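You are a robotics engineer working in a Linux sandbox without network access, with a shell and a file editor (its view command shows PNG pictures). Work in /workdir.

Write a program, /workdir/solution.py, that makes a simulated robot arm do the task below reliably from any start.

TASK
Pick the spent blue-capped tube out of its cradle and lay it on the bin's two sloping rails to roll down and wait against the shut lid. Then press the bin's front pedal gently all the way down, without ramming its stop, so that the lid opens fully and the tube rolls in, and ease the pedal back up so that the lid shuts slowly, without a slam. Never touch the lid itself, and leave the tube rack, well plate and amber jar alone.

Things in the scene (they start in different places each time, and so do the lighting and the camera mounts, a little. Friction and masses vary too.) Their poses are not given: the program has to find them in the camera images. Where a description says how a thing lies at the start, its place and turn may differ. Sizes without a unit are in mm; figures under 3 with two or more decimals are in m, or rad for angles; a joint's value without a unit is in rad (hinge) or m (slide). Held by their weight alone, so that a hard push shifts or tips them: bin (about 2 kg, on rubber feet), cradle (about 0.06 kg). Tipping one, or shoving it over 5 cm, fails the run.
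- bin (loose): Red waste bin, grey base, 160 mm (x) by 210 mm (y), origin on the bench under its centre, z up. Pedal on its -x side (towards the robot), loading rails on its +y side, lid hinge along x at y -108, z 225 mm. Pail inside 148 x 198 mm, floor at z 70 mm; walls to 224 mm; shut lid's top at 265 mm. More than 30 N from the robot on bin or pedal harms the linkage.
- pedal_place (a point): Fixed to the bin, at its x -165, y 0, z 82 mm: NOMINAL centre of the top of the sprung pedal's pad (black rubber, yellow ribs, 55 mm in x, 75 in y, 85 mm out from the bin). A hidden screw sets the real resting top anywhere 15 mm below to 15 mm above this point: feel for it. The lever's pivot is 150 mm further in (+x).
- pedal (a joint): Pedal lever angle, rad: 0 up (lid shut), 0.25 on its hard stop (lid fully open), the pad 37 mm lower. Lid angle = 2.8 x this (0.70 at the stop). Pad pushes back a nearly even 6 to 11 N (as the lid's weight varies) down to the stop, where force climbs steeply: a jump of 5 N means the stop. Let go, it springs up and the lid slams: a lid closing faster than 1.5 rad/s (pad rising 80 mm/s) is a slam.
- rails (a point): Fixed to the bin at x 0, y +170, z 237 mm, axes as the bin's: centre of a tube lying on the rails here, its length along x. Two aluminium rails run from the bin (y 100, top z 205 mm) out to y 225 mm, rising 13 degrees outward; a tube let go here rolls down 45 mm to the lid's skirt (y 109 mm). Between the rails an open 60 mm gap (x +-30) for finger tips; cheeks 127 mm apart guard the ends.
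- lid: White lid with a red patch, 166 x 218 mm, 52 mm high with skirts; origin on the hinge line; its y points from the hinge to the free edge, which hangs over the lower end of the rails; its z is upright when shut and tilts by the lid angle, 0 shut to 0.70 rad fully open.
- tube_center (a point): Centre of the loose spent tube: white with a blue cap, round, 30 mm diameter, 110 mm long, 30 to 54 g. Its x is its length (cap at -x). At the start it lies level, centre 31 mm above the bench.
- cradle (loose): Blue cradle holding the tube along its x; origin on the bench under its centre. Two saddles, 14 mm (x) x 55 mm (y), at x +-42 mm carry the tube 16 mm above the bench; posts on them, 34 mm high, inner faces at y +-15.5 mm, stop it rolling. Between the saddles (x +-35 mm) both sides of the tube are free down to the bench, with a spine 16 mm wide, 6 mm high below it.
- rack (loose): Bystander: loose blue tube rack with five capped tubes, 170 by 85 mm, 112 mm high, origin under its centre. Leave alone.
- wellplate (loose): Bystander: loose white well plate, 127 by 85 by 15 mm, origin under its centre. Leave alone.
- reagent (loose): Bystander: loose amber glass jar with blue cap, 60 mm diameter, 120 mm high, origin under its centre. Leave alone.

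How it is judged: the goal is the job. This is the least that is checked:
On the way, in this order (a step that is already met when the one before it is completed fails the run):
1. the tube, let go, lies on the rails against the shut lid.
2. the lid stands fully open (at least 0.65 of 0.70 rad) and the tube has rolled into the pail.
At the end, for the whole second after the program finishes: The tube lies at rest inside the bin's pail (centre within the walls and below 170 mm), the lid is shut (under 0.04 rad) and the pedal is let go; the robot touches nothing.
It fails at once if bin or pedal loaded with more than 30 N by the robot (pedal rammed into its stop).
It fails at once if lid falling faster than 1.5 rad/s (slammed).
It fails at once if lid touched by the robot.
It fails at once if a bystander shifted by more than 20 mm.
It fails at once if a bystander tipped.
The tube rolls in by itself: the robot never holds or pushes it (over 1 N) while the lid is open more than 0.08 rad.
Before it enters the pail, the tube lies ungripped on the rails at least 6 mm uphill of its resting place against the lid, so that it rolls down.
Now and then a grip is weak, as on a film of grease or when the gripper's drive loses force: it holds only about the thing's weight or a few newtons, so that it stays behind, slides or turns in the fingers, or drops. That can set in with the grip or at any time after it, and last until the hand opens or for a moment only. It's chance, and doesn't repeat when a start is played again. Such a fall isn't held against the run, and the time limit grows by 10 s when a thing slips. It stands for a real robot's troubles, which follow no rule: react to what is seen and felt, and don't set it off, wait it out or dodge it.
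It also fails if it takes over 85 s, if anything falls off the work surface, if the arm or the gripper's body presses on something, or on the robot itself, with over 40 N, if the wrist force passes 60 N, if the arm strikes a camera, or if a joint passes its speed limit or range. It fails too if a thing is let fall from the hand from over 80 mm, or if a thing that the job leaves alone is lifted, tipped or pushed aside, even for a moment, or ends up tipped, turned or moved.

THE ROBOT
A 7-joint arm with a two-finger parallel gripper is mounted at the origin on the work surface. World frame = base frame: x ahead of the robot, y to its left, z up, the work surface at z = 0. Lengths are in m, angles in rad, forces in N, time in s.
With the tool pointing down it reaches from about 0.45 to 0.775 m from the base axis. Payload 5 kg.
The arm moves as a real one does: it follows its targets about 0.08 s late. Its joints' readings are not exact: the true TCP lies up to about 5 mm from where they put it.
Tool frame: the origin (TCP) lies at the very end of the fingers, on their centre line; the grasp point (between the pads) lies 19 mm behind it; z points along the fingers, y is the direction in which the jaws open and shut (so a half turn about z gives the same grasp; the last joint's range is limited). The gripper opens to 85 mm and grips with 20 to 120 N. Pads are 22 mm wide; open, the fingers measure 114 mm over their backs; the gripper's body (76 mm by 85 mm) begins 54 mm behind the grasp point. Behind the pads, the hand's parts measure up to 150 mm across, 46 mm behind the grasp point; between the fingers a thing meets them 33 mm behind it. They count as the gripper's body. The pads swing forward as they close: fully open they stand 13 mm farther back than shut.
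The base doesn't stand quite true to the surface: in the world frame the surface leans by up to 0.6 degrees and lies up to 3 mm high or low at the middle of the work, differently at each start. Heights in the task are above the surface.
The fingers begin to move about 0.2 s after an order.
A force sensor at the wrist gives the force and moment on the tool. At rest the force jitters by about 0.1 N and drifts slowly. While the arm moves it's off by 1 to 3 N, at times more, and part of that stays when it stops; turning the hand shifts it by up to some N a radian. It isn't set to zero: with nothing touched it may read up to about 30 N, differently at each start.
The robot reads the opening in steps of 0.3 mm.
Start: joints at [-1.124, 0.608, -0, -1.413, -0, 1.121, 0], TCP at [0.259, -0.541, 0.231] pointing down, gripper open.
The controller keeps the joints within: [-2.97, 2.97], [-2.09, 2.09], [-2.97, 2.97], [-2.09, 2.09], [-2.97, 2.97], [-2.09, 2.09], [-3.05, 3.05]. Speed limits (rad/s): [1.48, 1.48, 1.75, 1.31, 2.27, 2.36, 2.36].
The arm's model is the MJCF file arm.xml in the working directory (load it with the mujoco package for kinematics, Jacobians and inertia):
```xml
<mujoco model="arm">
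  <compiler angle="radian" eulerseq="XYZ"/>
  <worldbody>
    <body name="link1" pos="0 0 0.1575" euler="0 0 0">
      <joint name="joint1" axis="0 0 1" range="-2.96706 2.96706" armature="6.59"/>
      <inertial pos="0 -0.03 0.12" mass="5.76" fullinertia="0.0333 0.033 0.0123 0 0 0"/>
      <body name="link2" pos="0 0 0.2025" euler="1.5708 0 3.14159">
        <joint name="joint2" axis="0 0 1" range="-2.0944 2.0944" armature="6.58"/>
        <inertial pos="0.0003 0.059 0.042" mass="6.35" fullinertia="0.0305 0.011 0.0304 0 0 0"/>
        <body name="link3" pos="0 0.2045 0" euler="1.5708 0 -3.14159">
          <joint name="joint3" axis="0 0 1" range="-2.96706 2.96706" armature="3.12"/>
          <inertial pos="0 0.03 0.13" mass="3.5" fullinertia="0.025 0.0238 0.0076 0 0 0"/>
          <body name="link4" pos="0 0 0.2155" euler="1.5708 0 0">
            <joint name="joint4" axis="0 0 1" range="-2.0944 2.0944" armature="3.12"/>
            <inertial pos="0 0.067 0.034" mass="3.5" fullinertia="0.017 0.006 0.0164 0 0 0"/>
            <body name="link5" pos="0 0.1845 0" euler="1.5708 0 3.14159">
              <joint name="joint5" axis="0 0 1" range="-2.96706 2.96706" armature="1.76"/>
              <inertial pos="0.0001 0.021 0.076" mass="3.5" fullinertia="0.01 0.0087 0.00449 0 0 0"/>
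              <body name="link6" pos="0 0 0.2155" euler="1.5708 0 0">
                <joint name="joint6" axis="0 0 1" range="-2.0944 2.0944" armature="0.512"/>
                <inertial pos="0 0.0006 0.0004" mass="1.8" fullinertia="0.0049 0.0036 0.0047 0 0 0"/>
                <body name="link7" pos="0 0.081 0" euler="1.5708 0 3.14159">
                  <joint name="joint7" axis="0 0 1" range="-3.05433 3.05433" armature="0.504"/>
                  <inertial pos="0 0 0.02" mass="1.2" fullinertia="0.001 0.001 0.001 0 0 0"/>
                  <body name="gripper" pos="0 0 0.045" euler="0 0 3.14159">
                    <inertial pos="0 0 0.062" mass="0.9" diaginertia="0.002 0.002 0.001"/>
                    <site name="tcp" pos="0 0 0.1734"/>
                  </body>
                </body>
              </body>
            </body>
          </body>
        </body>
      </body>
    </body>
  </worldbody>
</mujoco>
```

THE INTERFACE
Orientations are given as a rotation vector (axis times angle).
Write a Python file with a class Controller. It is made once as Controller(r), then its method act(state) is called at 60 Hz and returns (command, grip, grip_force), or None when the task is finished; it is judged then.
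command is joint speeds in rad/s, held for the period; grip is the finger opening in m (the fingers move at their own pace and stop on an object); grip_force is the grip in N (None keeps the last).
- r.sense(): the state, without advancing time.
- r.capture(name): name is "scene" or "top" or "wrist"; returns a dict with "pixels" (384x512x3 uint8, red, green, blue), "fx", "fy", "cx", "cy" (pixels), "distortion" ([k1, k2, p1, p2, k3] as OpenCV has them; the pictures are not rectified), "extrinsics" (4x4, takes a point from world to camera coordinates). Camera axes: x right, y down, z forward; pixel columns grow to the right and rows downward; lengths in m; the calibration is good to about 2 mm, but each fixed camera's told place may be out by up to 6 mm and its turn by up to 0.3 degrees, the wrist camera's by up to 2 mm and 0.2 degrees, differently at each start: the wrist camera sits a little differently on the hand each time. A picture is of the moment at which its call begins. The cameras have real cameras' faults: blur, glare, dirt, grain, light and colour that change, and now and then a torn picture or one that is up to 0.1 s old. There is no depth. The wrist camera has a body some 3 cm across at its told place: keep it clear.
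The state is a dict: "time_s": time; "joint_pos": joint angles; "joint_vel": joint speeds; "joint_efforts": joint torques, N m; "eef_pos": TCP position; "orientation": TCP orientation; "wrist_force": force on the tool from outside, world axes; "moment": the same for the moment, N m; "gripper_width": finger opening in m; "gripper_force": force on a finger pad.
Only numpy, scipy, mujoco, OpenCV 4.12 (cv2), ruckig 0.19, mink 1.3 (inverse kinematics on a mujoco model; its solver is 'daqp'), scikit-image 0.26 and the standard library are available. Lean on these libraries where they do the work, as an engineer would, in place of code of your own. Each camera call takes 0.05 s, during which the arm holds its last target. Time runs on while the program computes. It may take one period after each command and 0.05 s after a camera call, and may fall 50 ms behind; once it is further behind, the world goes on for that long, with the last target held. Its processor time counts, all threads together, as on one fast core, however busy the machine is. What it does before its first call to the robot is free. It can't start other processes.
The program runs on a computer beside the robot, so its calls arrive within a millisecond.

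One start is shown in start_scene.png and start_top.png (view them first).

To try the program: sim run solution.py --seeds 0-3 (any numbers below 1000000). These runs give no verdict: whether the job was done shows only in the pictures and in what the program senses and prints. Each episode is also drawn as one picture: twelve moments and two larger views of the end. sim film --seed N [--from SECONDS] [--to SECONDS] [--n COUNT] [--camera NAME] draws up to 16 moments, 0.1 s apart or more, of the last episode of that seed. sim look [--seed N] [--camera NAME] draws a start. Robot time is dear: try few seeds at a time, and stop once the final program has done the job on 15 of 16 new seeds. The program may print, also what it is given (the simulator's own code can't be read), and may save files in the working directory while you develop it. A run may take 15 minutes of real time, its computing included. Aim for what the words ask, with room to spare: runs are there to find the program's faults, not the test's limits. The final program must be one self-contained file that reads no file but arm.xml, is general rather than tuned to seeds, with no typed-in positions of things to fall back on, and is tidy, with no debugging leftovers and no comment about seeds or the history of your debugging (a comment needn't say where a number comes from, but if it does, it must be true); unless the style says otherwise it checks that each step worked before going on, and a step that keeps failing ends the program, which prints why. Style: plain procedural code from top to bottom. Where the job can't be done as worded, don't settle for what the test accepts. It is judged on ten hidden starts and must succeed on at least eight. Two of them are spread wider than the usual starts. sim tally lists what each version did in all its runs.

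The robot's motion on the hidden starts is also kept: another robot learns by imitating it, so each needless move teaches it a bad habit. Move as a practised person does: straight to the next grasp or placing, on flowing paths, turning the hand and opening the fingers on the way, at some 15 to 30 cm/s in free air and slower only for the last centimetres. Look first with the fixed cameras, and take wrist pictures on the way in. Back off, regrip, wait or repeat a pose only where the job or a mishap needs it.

View /workdir/start_scene.png

View /workdir/start_top.png

```bash
cd /workdir; ls -la; sim --help; sim run --help; sim look --help; sim film --help; nproc; python -V
```

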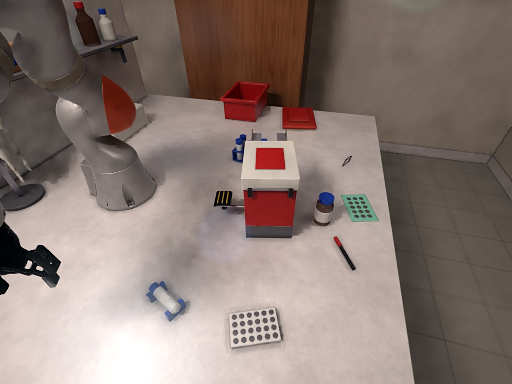

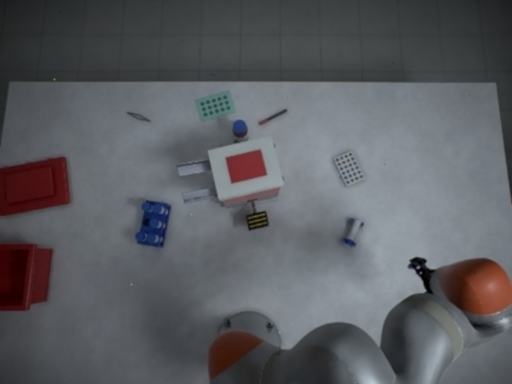

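```text
total 408
drwxr-xr-x  3 agent agent   4096 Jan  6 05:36 .
drwxr-xr-x 23 root  root    4096 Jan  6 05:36 ..
-rw-r--r--  1 agent agent   2247 Jan  1  1970 arm.xml
drwxr-xr-x  2 agent agent   4096 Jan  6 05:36 pics
-rw-r--r--  1 agent agent 211439 Jan  1  1970 start_scene.png
-rw-r--r--  1 agent agent 184763 Jan  1  1970 start_top.png
usage: sim [-h] {run,look,film,tally} ...

positional arguments:
  {run,look,film,tally}

options:
  -h, --help            show this help message and exit
usage: sim run [-h] [--seeds SEEDS] [--film] program

positional arguments:
  program

options:
  -h, --help     show this help message and exit
  --seeds SEEDS
  --film
usage: sim look [-h] [--seed SEED] [--camera CAMERA]

options:
  -h, --help       show this help message and exit
  --seed SEED
  --camera CAMERA
usage: sim film [-h] [--seed SEED] [--from START] [--to STOP] [--n N]
                [--camera CAMERA]

options:
  -h, --help       show this help message and exit
  --seed SEED
  --from START
  --to STOP
  --n N
  --camera CAMERA
4
Python 3.13.15
```

```bash
cd /workdir; for s in 0 1 2; do sim look --seed $s; done; sim look --seed 0 --camera wrist; sim look --seed 0 --camera top; ls -la pics; sim tally
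```

```text
picture: /workdir/pics/look_1.png
picture: /workdir/pics/look_2.png
picture: /workdir/pics/look_3.png
picture: /workdir/pics/look_4.png
picture: /workdir/pics/look_5.png
total 1252
drwxr-xr-x 2 agent agent   4096 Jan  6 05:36 .
drwxr-xr-x 3 agent agent   4096 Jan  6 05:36 ..
-rw-r--r-- 1 agent agent 400750 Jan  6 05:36 look_1.png
-rw-r--r-- 1 agent agent 240232 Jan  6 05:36 look_2.png
-rw-r--r-- 1 agent agent 226332 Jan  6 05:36 look_3.png
-rw-r--r-- 1 agent agent 218438 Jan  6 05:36 look_4.png
-rw-r--r-- 1 agent agent 178597 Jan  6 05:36 look_5.png
no runs yet
```

View /workdir/pics/look_1.png

View /workdir/pics/look_2.png

View /workdir/pics/look_4.png

View /workdir/pics/look_5.png

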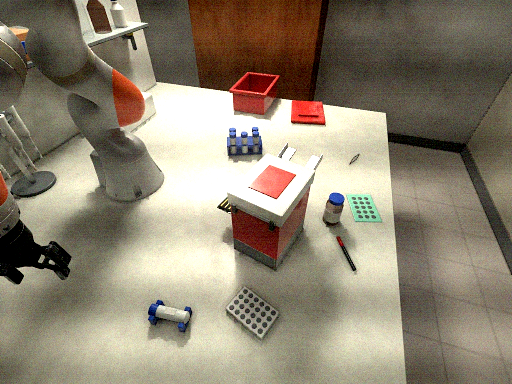

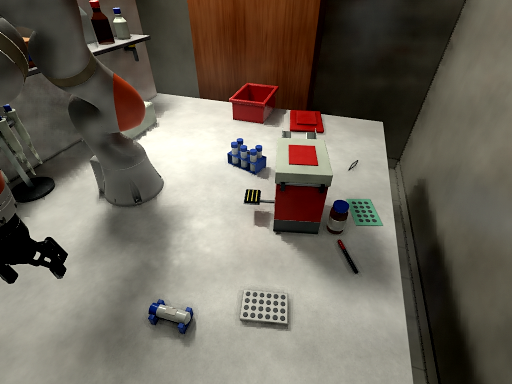

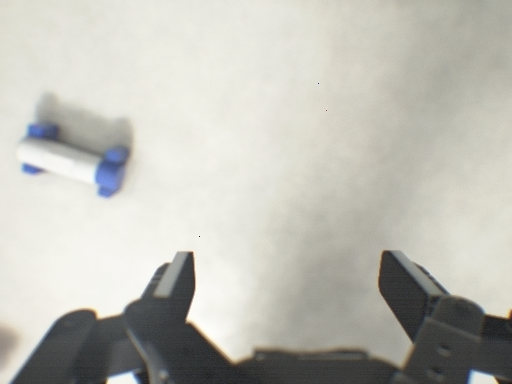

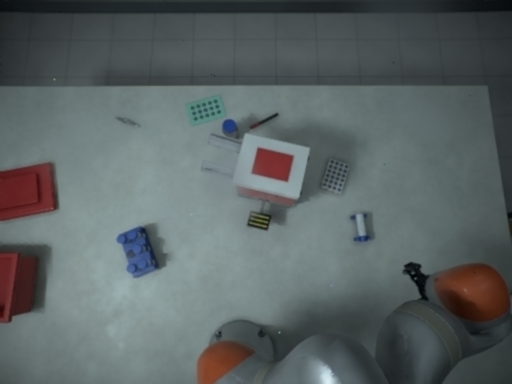

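```bash
cd /workdir; mkdir -p data; cat > grab.py <<'E'
import pickle, time, os, numpy as np
class Controller:
    def __init__(s, r):
        s.r=r
    def act(s, st):
        d={'state':st}
        for n in ('top','scene','wrist'):
            d[n]=s.r.capture(n)
        d['top2']=s.r.capture('top'); d['scene2']=s.r.capture('scene')
        k=len(os.listdir('/workdir/data'))
        import hashlib
        name=hashlib.md5(d['top']['extrinsics'].tobytes()).hexdigest()[:6]
        pickle.dump(d,open(f'/workdir/data/g_{name}.pkl','wb'))
        print(name)
        if k==0:
            print(st)
            for n in ('top','scene','wrist'): print({a:b for a,b in d[n].items() if a!='pixels'})
        return None
E
time sim run grab.py --seeds 0-11; ls data pics
```

```text
seed 0: ran (1.55 s)
  peaks (forces smoothed over 0.04 s; joint_speed as a share of its limit): {'wrist_N': 0.02, 'joint_speed': 0.0}
  printed:
    0d9017
    {'time_s': 0.0, 'joint_pos': array([-1.12400190e+00,  6.07799106e-01,  3.62296379e-06, -1.41319893e+00,
            7.72925690e-08,  1.12059671e+00,  3.62663770e-06]), 'joint_vel': array([-0.00202695, -0.00097596, -0.00136927, -0.00013787,  0.00071477,
            0.00278949,  0.00025886]), 'joint_efforts': array([-1.25884584e-01, -5.81086856e+01, -6.18466784e-01,  2.38814649e+01,
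           -6.58372070e-01,  8.72664386e-03,  6.10191861e-03]), 'eef_pos': array([ 0.25924332, -0.54109144,  0.23132202]), 'orientation': array([-2.65838293e+00,  1.67409266e+00,  9.90409045e-07]), 'wrist_force': array([  6.95711815,  13.50256171, -22.62514548]), 'moment': array([ 0.42213305, -0.02916484,  0.1101581 ]), 'gripper_force': 0.0, 'gripper_width': 0.085347}
    {'fx': 340.928, 'fy': 340.928, 'cx': 255.5, 'cy': 191.5, 'distortion': array([-0.05,  0.06,  0.  ,  0.  ,  0.  ]), 'extrinsics': array([[-0.00728615, -0.99996539, -0.00401532, -0.05221611],
           [-0.98067605,  0.00793054, -0.19547785,  0.59639723],
           [ 0.19550293,  0.00251345, -0.9806999 ,  1.23319027],
           [ 0.        ,  0.        ,  0.        ,  1.        ]])}
    {'fx': 264.21333333333337, 'fy': 264.21333333333337, 'cx': 255.5, 'cy': 191.5, 'distortion': array([-0.0033,  0.0014,  0.    ,  0.    ,  0.    ]), 'extrinsics': array([[ 9.51805926e-01,  3.06699683e-01,  8.85558146e-04,
            -5.24237662e-01],
           [ 2.06490577e-01, -6.38678638e-01, -7.41249782e-01,
            -3.26337220e-02],
           [-2.26775486e-01,  7.05708794e-01, -6.71228707e-01,
             1.16185139e+00],
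           [ 0.00000000e+00,  0.00000000e+00,  0.00000000e+00,
             1.00000000e+00]])}
    {'fx': 314.144, 'fy': 313.36, 'cx': 256.62800000000004, 'cy': 194.548, 'distortion': array([-0.05195,  0.05697,  0.00021,  0.00051, -0.01827]), 'extrinsics': array([[-9.01519743e-01, -4.32737724e-01, -4.63498216e-04,
             1.27994372e-02],
           [-4.14907791e-01,  8.64069479e-01,  2.85018352e-01,
             5.37408915e-01],
           [-1.22937698e-01,  2.57141980e-01, -9.58521948e-01,
             5.50372526e-01],
           [ 0.00000000e+00,  0.00000000e+00,  0.00000000e+00,
             1.00000000e+00]])}
seed 1: ran (1.55 s)
  peaks (forces smoothed over 0.04 s; joint_speed as a share of its limit): {'wrist_N': 0.03, 'joint_speed': 0.0}
  printed:
    399d07
seed 2: ran (1.55 s)
  peaks (forces smoothed over 0.04 s; joint_speed as a share of its limit): {'wrist_N': 0.02, 'joint_speed': 0.0}
  printed:
    40b548
seed 3: ran (1.55 s)
  peaks (forces smoothed over 0.04 s; joint_speed as a share of its limit): {'wrist_N': 0.03, 'joint_speed': 0.0}
  printed:
    46a7d4
seed 4: ran (1.55 s)
  peaks (forces smoothed over 0.04 s; joint_speed as a share of its limit): {'wrist_N': 0.02, 'joint_speed': 0.0}
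  printed:
    ef9d2c
seed 5: ran (1.55 s)
  peaks (forces smoothed over 0.04 s; joint_speed as a share of its limit): {'wrist_N': 0.03, 'joint_speed': 0.0}
  printed:
    71ed87
seed 6: ran (1.55 s)
  peaks (forces smoothed over 0.04 s; joint_speed as a share of its limit): {'wrist_N': 0.03, 'joint_speed': 0.0}
  printed:
    e7e41c
seed 7: ran (1.55 s)
  peaks (forces smoothed over 0.04 s; joint_speed as a share of its limit): {'wrist_N': 0.02, 'joint_speed': 0.0}
  printed:
    1583eb
seed 8: ran (1.55 s)
  peaks (forces smoothed over 0.04 s; joint_speed as a share of its limit): {'wrist_N': 0.03, 'joint_speed': 0.0}
  printed:
    0f1619
seed 9: ran (1.55 s)
  peaks (forces smoothed over 0.04 s; joint_speed as a share of its limit): {'wrist_N': 0.03, 'joint_speed': 0.0}
  printed:
    245ab6
seed 10: ran (1.55 s)
  peaks (forces smoothed over 0.04 s; joint_speed as a share of its limit): {'wrist_N': 0.02, 'joint_speed': 0.0}
  printed:
    27ce3f
seed 11: ran (1.55 s)
  peaks (forces smoothed over 0.04 s; joint_speed as a share of its limit): {'wrist_N': 0.02, 'joint_speed': 0.0}
  printed:
    6cc14b
12 run
data:
g_0d9017.pkl
g_0f1619.pkl
g_1583eb.pkl
g_245ab6.pkl
g_27ce3f.pkl
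g_399d07.pkl
g_40b548.pkl
g_46a7d4.pkl
g_6cc14b.pkl
g_71ed87.pkl
g_e7e41c.pkl
g_ef9d2c.pkl

pics:
look_1.png
look_2.png
look_3.png
look_4.png
look_5.png

real	0m16.849s
user	0m0.024s
sys	0m0.008s
```

```bash
cd /workdir; i=0; for n in 0d9017 399d07 40b548 46a7d4 ef9d2c 71ed87 e7e41c 1583eb 0f1619 245ab6 27ce3f 6cc14b; do mv data/g_$n.pkl data/s$i.pkl; i=$((i+1)); done
cat > mont.py <<'E'
import pickle,cv2,numpy as np
D=[pickle.load(open(f'data/s{i}.pkl','rb')) for i in range(12)]
for n in ('top','scene','wrist'):
    im=np.vstack([np.hstack([D[3*r+c][n]['pixels'] for c in range(3)]) for r in range(4)])
    cv2.imwrite(f'pics/m_{n}.png',im[...,::-1])
for d in D:
    print([np.round(np.linalg.inv(d[n]['extrinsics'])[:3,3],3) for n in ('top','scene','wrist')], d['top']['fx'],d['scene']['fx'],d['wrist']['fx'])
from scipy.spatial.transform import Rotation as R
for d in D[:3]:
    T=np.eye(4);T[:3,:3]=R.from_rotvec(d['state']['orientation']).as_matrix();T[:3,3]=d['state']['eef_pos']
    print(np.round(np.linalg.inv(T)@np.linalg.inv(d['wrist']['extrinsics']),4))
print(T)
E
python mont.py
```

View /workdir/pics/m_top.png

View /workdir/pics/m_scene.png

View /workdir/pics/m_wrist.png

```text
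[array([ 0.343, -0.06 ,  1.326]), array([ 0.769, -0.68 ,  0.756]), array([ 0.302, -0.6  ,  0.374])] 340.928 264.21333333333337 314.144
[array([ 0.337, -0.041,  1.346]), array([ 0.778, -0.697,  0.717]), array([ 0.302, -0.6  ,  0.374])] 340.928 264.21333333333337 314.144
[array([ 0.335, -0.034,  1.349]), array([ 0.787, -0.675,  0.738]), array([ 0.302, -0.6  ,  0.374])] 340.928 264.21333333333337 314.144
[array([ 0.337, -0.046,  1.346]), array([ 0.78 , -0.687,  0.742]), array([ 0.302, -0.6  ,  0.374])] 340.928 264.21333333333337 314.144
[array([ 0.335, -0.053,  1.352]), array([ 0.79 , -0.659,  0.746]), array([ 0.302, -0.6  ,  0.374])] 340.928 264.21333333333337 314.144
[array([ 0.336, -0.042,  1.334]), array([ 0.776, -0.694,  0.736]), array([ 0.302, -0.6  ,  0.374])] 340.928 264.21333333333337 314.144
[array([ 0.372, -0.059,  1.341]), array([ 0.776, -0.683,  0.749]), array([ 0.302, -0.6  ,  0.374])] 340.928 264.21333333333337 314.144
[array([ 0.316, -0.062,  1.328]), array([ 0.76 , -0.699,  0.715]), array([ 0.302, -0.6  ,  0.374])] 340.928 264.21333333333337 314.144
[array([ 0.362, -0.033,  1.341]), array([ 0.805, -0.676,  0.717]), array([ 0.302, -0.6  ,  0.374])] 340.928 264.21333333333337 314.144
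[array([ 0.345, -0.038,  1.35 ]), array([ 0.782, -0.666,  0.73 ]), array([ 0.302, -0.6  ,  0.374])] 340.928 264.21333333333337 314.144
[array([ 0.372, -0.057,  1.357]), array([ 0.777, -0.674,  0.739]), array([ 0.302, -0.6  ,  0.374])] 340.928 264.21333333333337 314.144
[array([ 0.327, -0.046,  1.351]), array([ 0.761, -0.657,  0.742]), array([ 0.302, -0.6  ,  0.374])] 340.928 264.21333333333337 314.144
[[ 7.000e-04 -9.585e-01 -2.850e-01  7.200e-02]
 [ 1.000e+00  8.000e-04 -2.000e-04 -1.310e-02]
 [ 5.000e-04 -2.850e-01  9.585e-01 -1.431e-01]
 [ 0.000e+00  0.000e+00  0.000e+00  1.000e+00]]
[[ 7.000e-04 -9.585e-01 -2.850e-01  7.200e-02]
 [ 1.000e+00  8.000e-04 -2.000e-04 -1.310e-02]
 [ 5.000e-04 -2.850e-01  9.585e-01 -1.431e-01]
 [ 0.000e+00  0.000e+00  0.000e+00  1.000e+00]]
[[ 7.000e-04 -9.585e-01 -2.850e-01  7.200e-02]
 [ 1.000e+00  8.000e-04 -2.000e-04 -1.310e-02]
 [ 5.000e-04 -2.850e-01  9.585e-01 -1.431e-01]
 [ 0.000e+00  0.000e+00  0.000e+00  1.000e+00]]
[[ 4.32083434e-01 -9.01833635e-01 -6.04169741e-06  2.59243684e-01]
 [-9.01833635e-01 -4.32083434e-01  1.11954170e-05 -5.41088128e-01]
 [-1.27069210e-05  6.11251695e-07 -1.00000000e+00  2.31320558e-01]
 [ 0.00000000e+00  0.00000000e+00  0.00000000e+00  1.00000000e+00]]
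```

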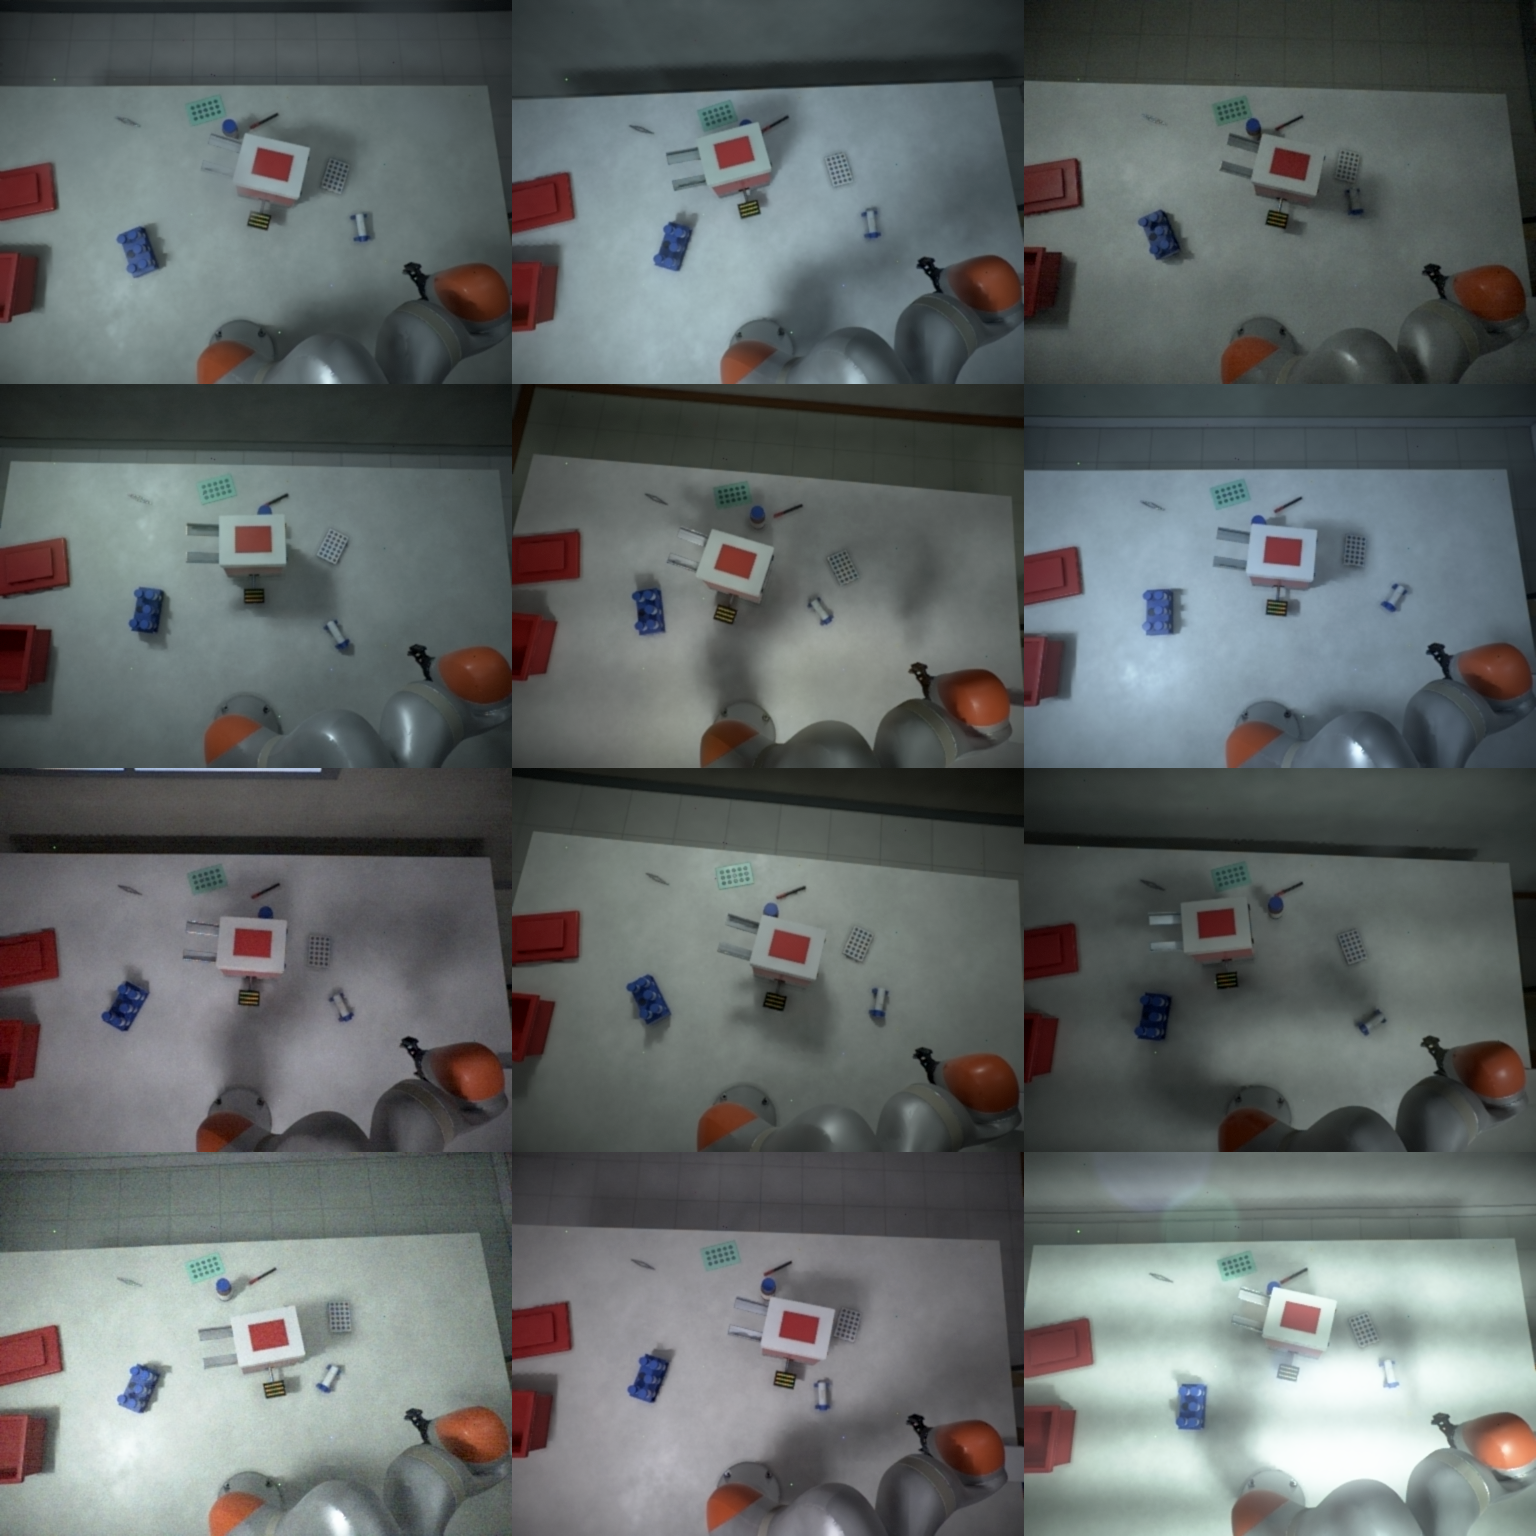

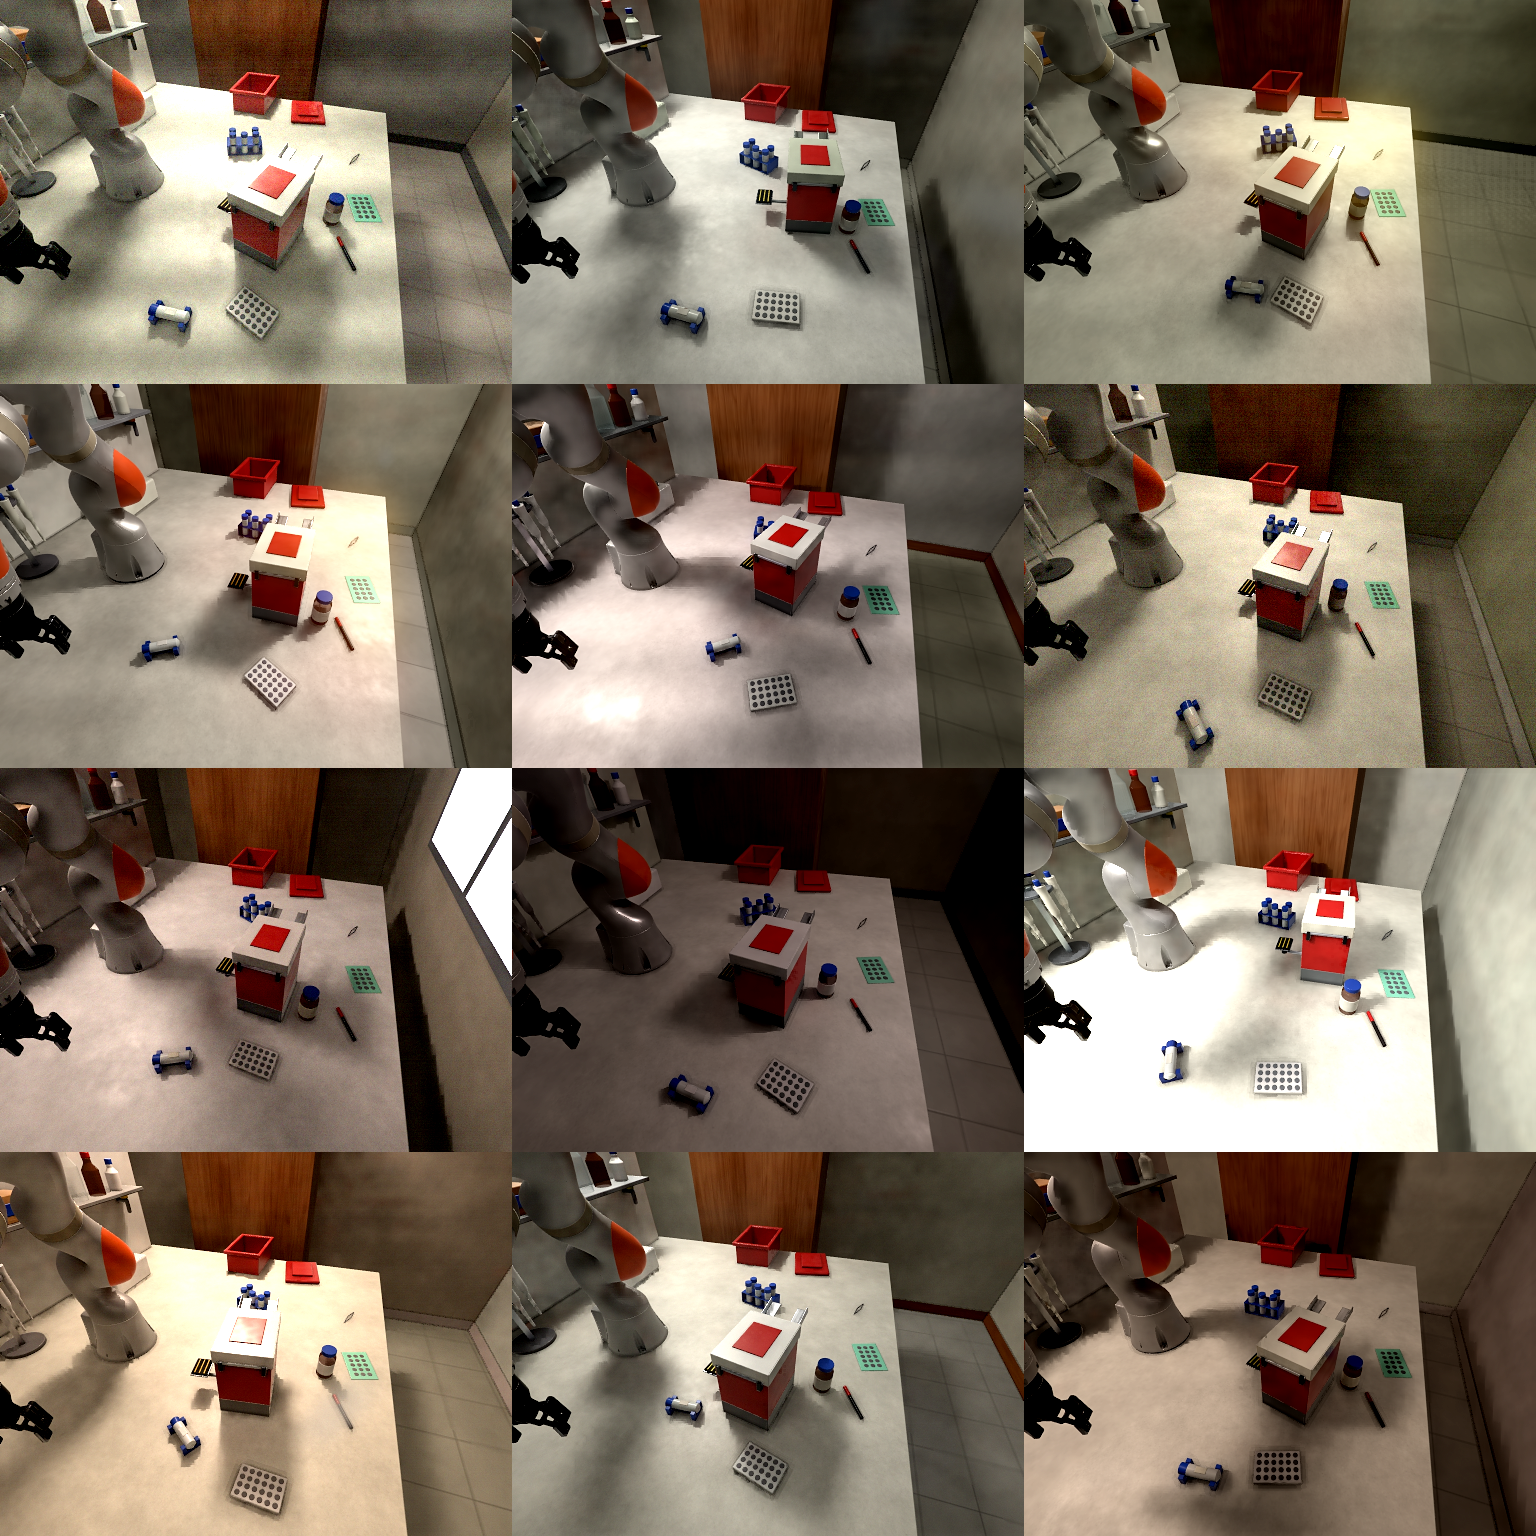

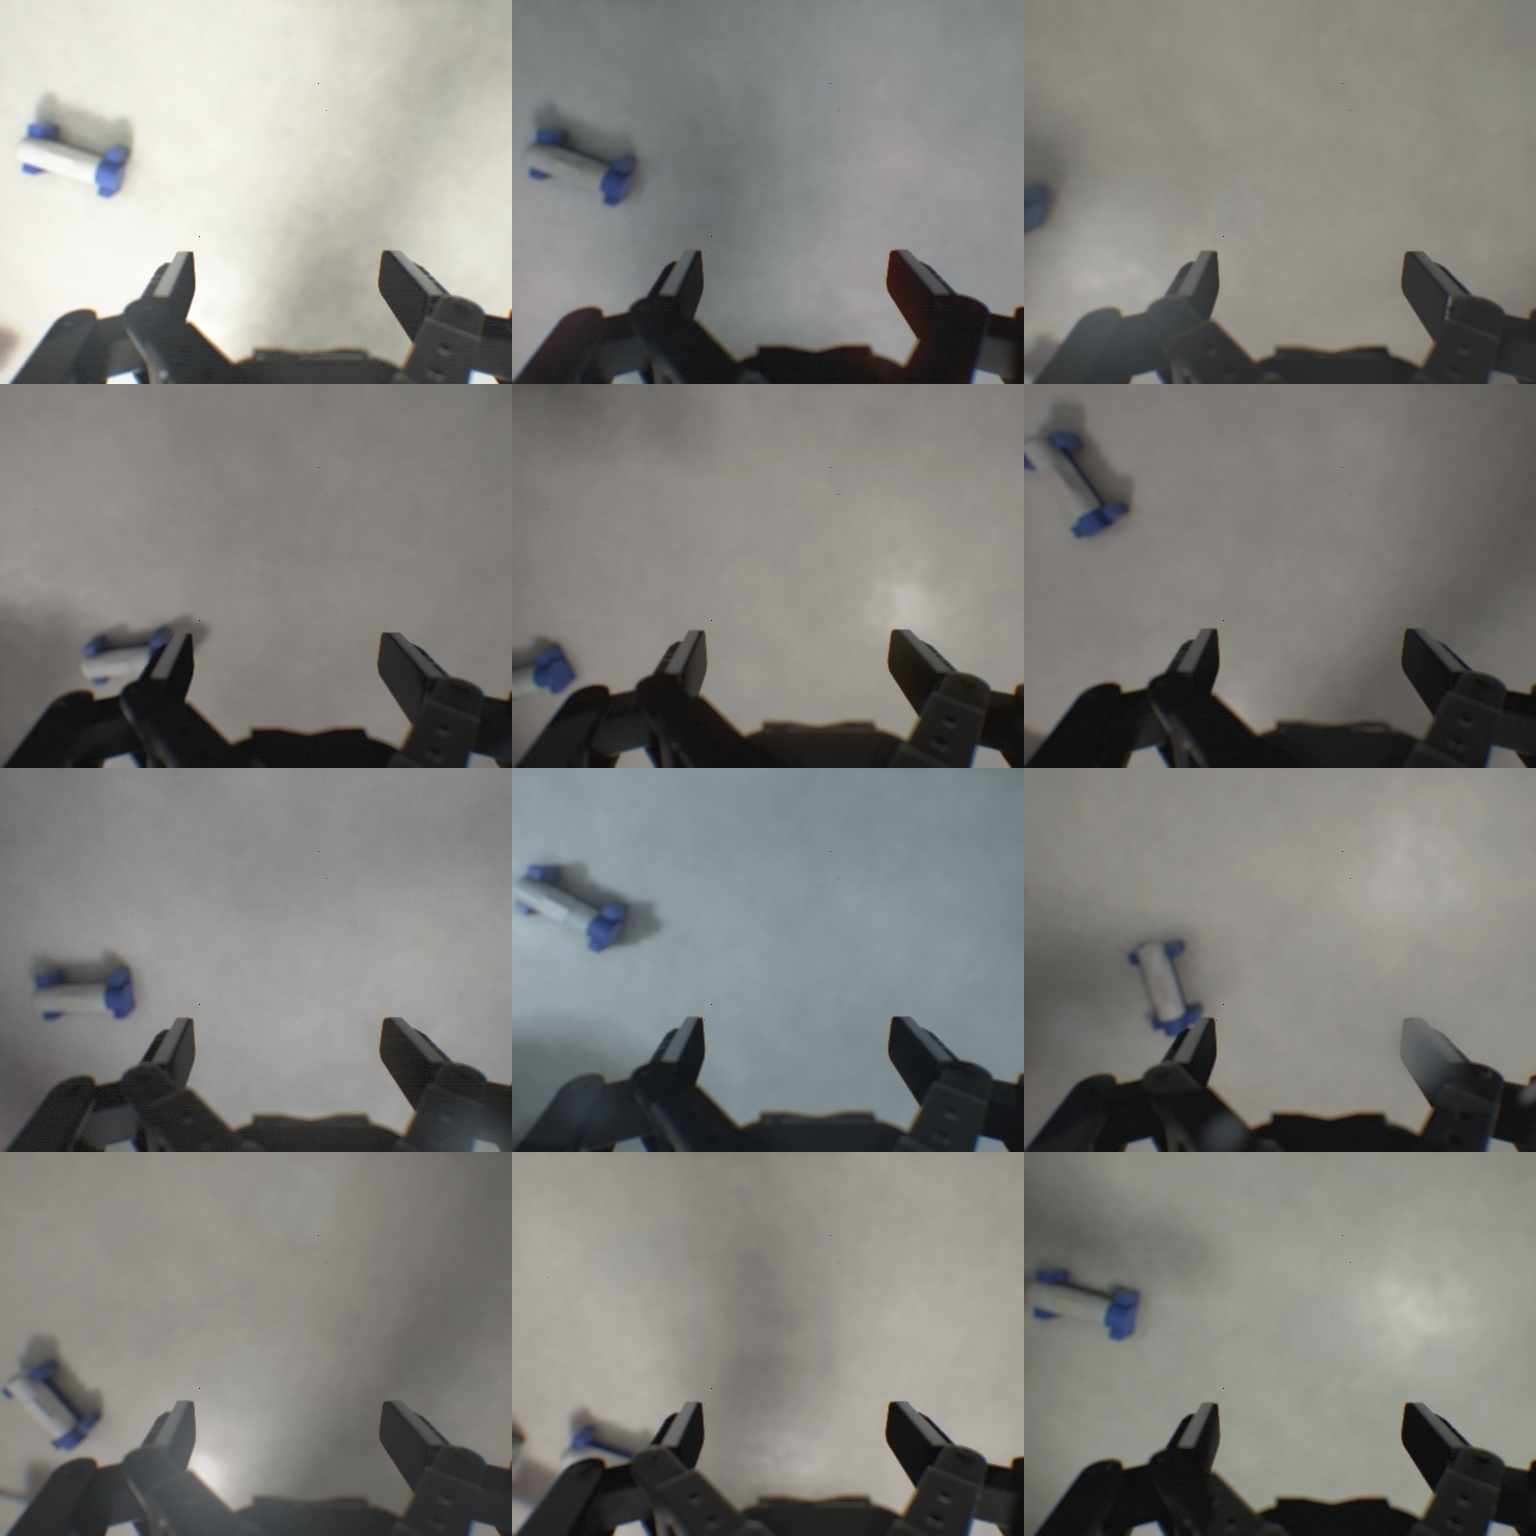

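```bash
cd /workdir; cat > ex1.py <<'E'
import pickle,cv2,numpy as np
D=[pickle.load(open(f'data/s{i}.pkl','rb')) for i in range(12)]
def proj(c,P):
    E=c['extrinsics'];p=P@E[:3,:3].T+E[:3,3];x=p[...,0]/p[...,2];y=p[...,1]/p[...,2];k1,k2,p1,p2,k3=c['distortion'];r=x*x+y*y
    g=1+r*(k1+r*(k2+r*k3))
    return np.stack([c['fx']*(x*g+2*p1*x*y+p2*(r+2*x*x))+c['cx'],c['fy']*(y*g+p1*(r+2*y*y)+2*p2*x*y)+c['cy']],-1)
def ortho(c,xy,z,half,res,yaw=0):
    a=np.arange(-half,half+1e-9,res);U,V=np.meshgrid(a,a)
    P=np.stack([xy[0]+U*np.cos(yaw)-V*np.sin(yaw),xy[1]+U*np.sin(yaw)+V*np.cos(yaw),U*0+z],-1)
    return cv2.remap(c['pixels'],proj(c,P).astype('f4'),None,cv2.INTER_CUBIC)
if __name__=='__main__':
  rows=[]
  for i,d in enumerate(D):
    row=[];out=[]
    for n in ('top','scene'):
        o=ortho(d[n],(.62,0),.265,.25,.001).astype('f4')
        red=(o[...,0]-o[...,1:].mean(-1))/(o.sum(-1)/3+10)
        m=(red>.55).astype('u1')
        for c in cv2.findContours(m,cv2.RETR_EXTERNAL,cv2.CHAIN_APPROX_NONE)[0]:
            r=cv2.minAreaRect(c)
            if 70<min(r[1])<115 and max(r[1])<140 and cv2.contourArea(c)>.8*r[1][0]*r[1][1]:
                out.append((n,np.round(np.array(r[0])+[370,-250],1),np.round(r[1],1),round(r[2],1)))
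    print(i,out)
  ims=[]
  for i in (1,3,8,10):
    d=D[i]
    ims.append(np.hstack([cv2.resize(d['top']['pixels'][100:270,140:390],None,fx=3,fy=3,interpolation=cv2.INTER_CUBIC),cv2.resize(d['scene']['pixels'][120:290,130:380],None,fx=3,fy=3,interpolation=cv2.INTER_CUBIC)]))
  cv2.imwrite('pics/z.png',np.vstack(ims)[...,::-1])
E
python ex1.py
```

View /workdir/pics/z.png

```text
0 [('top', array([ 644.8, -111.7]), array([111.8,  81.8]), 75.7), ('scene', array([ 635.5, -103.3]), array([124.5,  91.1]), 76.5)]
1 [('top', array([690.4,  66. ]), array([ 81. , 110.9]), 12.8), ('scene', array([696.1,  55.9]), array([ 90.2, 124.3]), 12.8)]
2 [('top', array([652.1, -84.9]), array([113.4,  84. ]), 78.0), ('scene', array([642.2, -81.9]), array([123.8,  91.2]), 78.5)]
3 [('top', array([658.3, -23.5]), array([ 76.2, 102.2]), 1.1), ('scene', array([654.6, -18.8]), array([ 90. , 122.1]), 2.7)]
4 [('top', array([594.1,  71.4]), array([112.6,  82.9]), 77.5), ('scene', array([589.3,  85.7]), array([125.3,  93.7]), 77.9)]
5 [('top', array([626.5, -63.7]), array([107.1,  76.3]), 83.7)]
6 [('top', array([617.9, -47. ]), array([115.9,  85.6]), 86.5), ('scene', array([615.7, -36.3]), array([126.2,  93.7]), 86.3)]
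7 [('top', array([ 598.2, -100.2]), array([113.7,  84.3]), 82.6), ('scene', array([597.5, -92.6]), array([127.4,  93.4]), 82.2)]
8 [('top', array([671. , 150.1]), array([ 85.5, 114.8]), 7.9), ('scene', array([675.8, 143.7]), array([ 89.4, 121.8]), 8.3)]
9 [('top', array([591. , -89.1]), array([ 82.6, 111.7]), 8.4)]
10 [('top', array([ 597. , -160.3]), array([114.1,  84.1]), 79.7), ('scene', array([ 597. , -150.1]), array([124. ,  91.5]), 80.0)]
11 [('scene', array([ 638.5, -108.5]), array([122.5,  91.4]), 76.6)]
```

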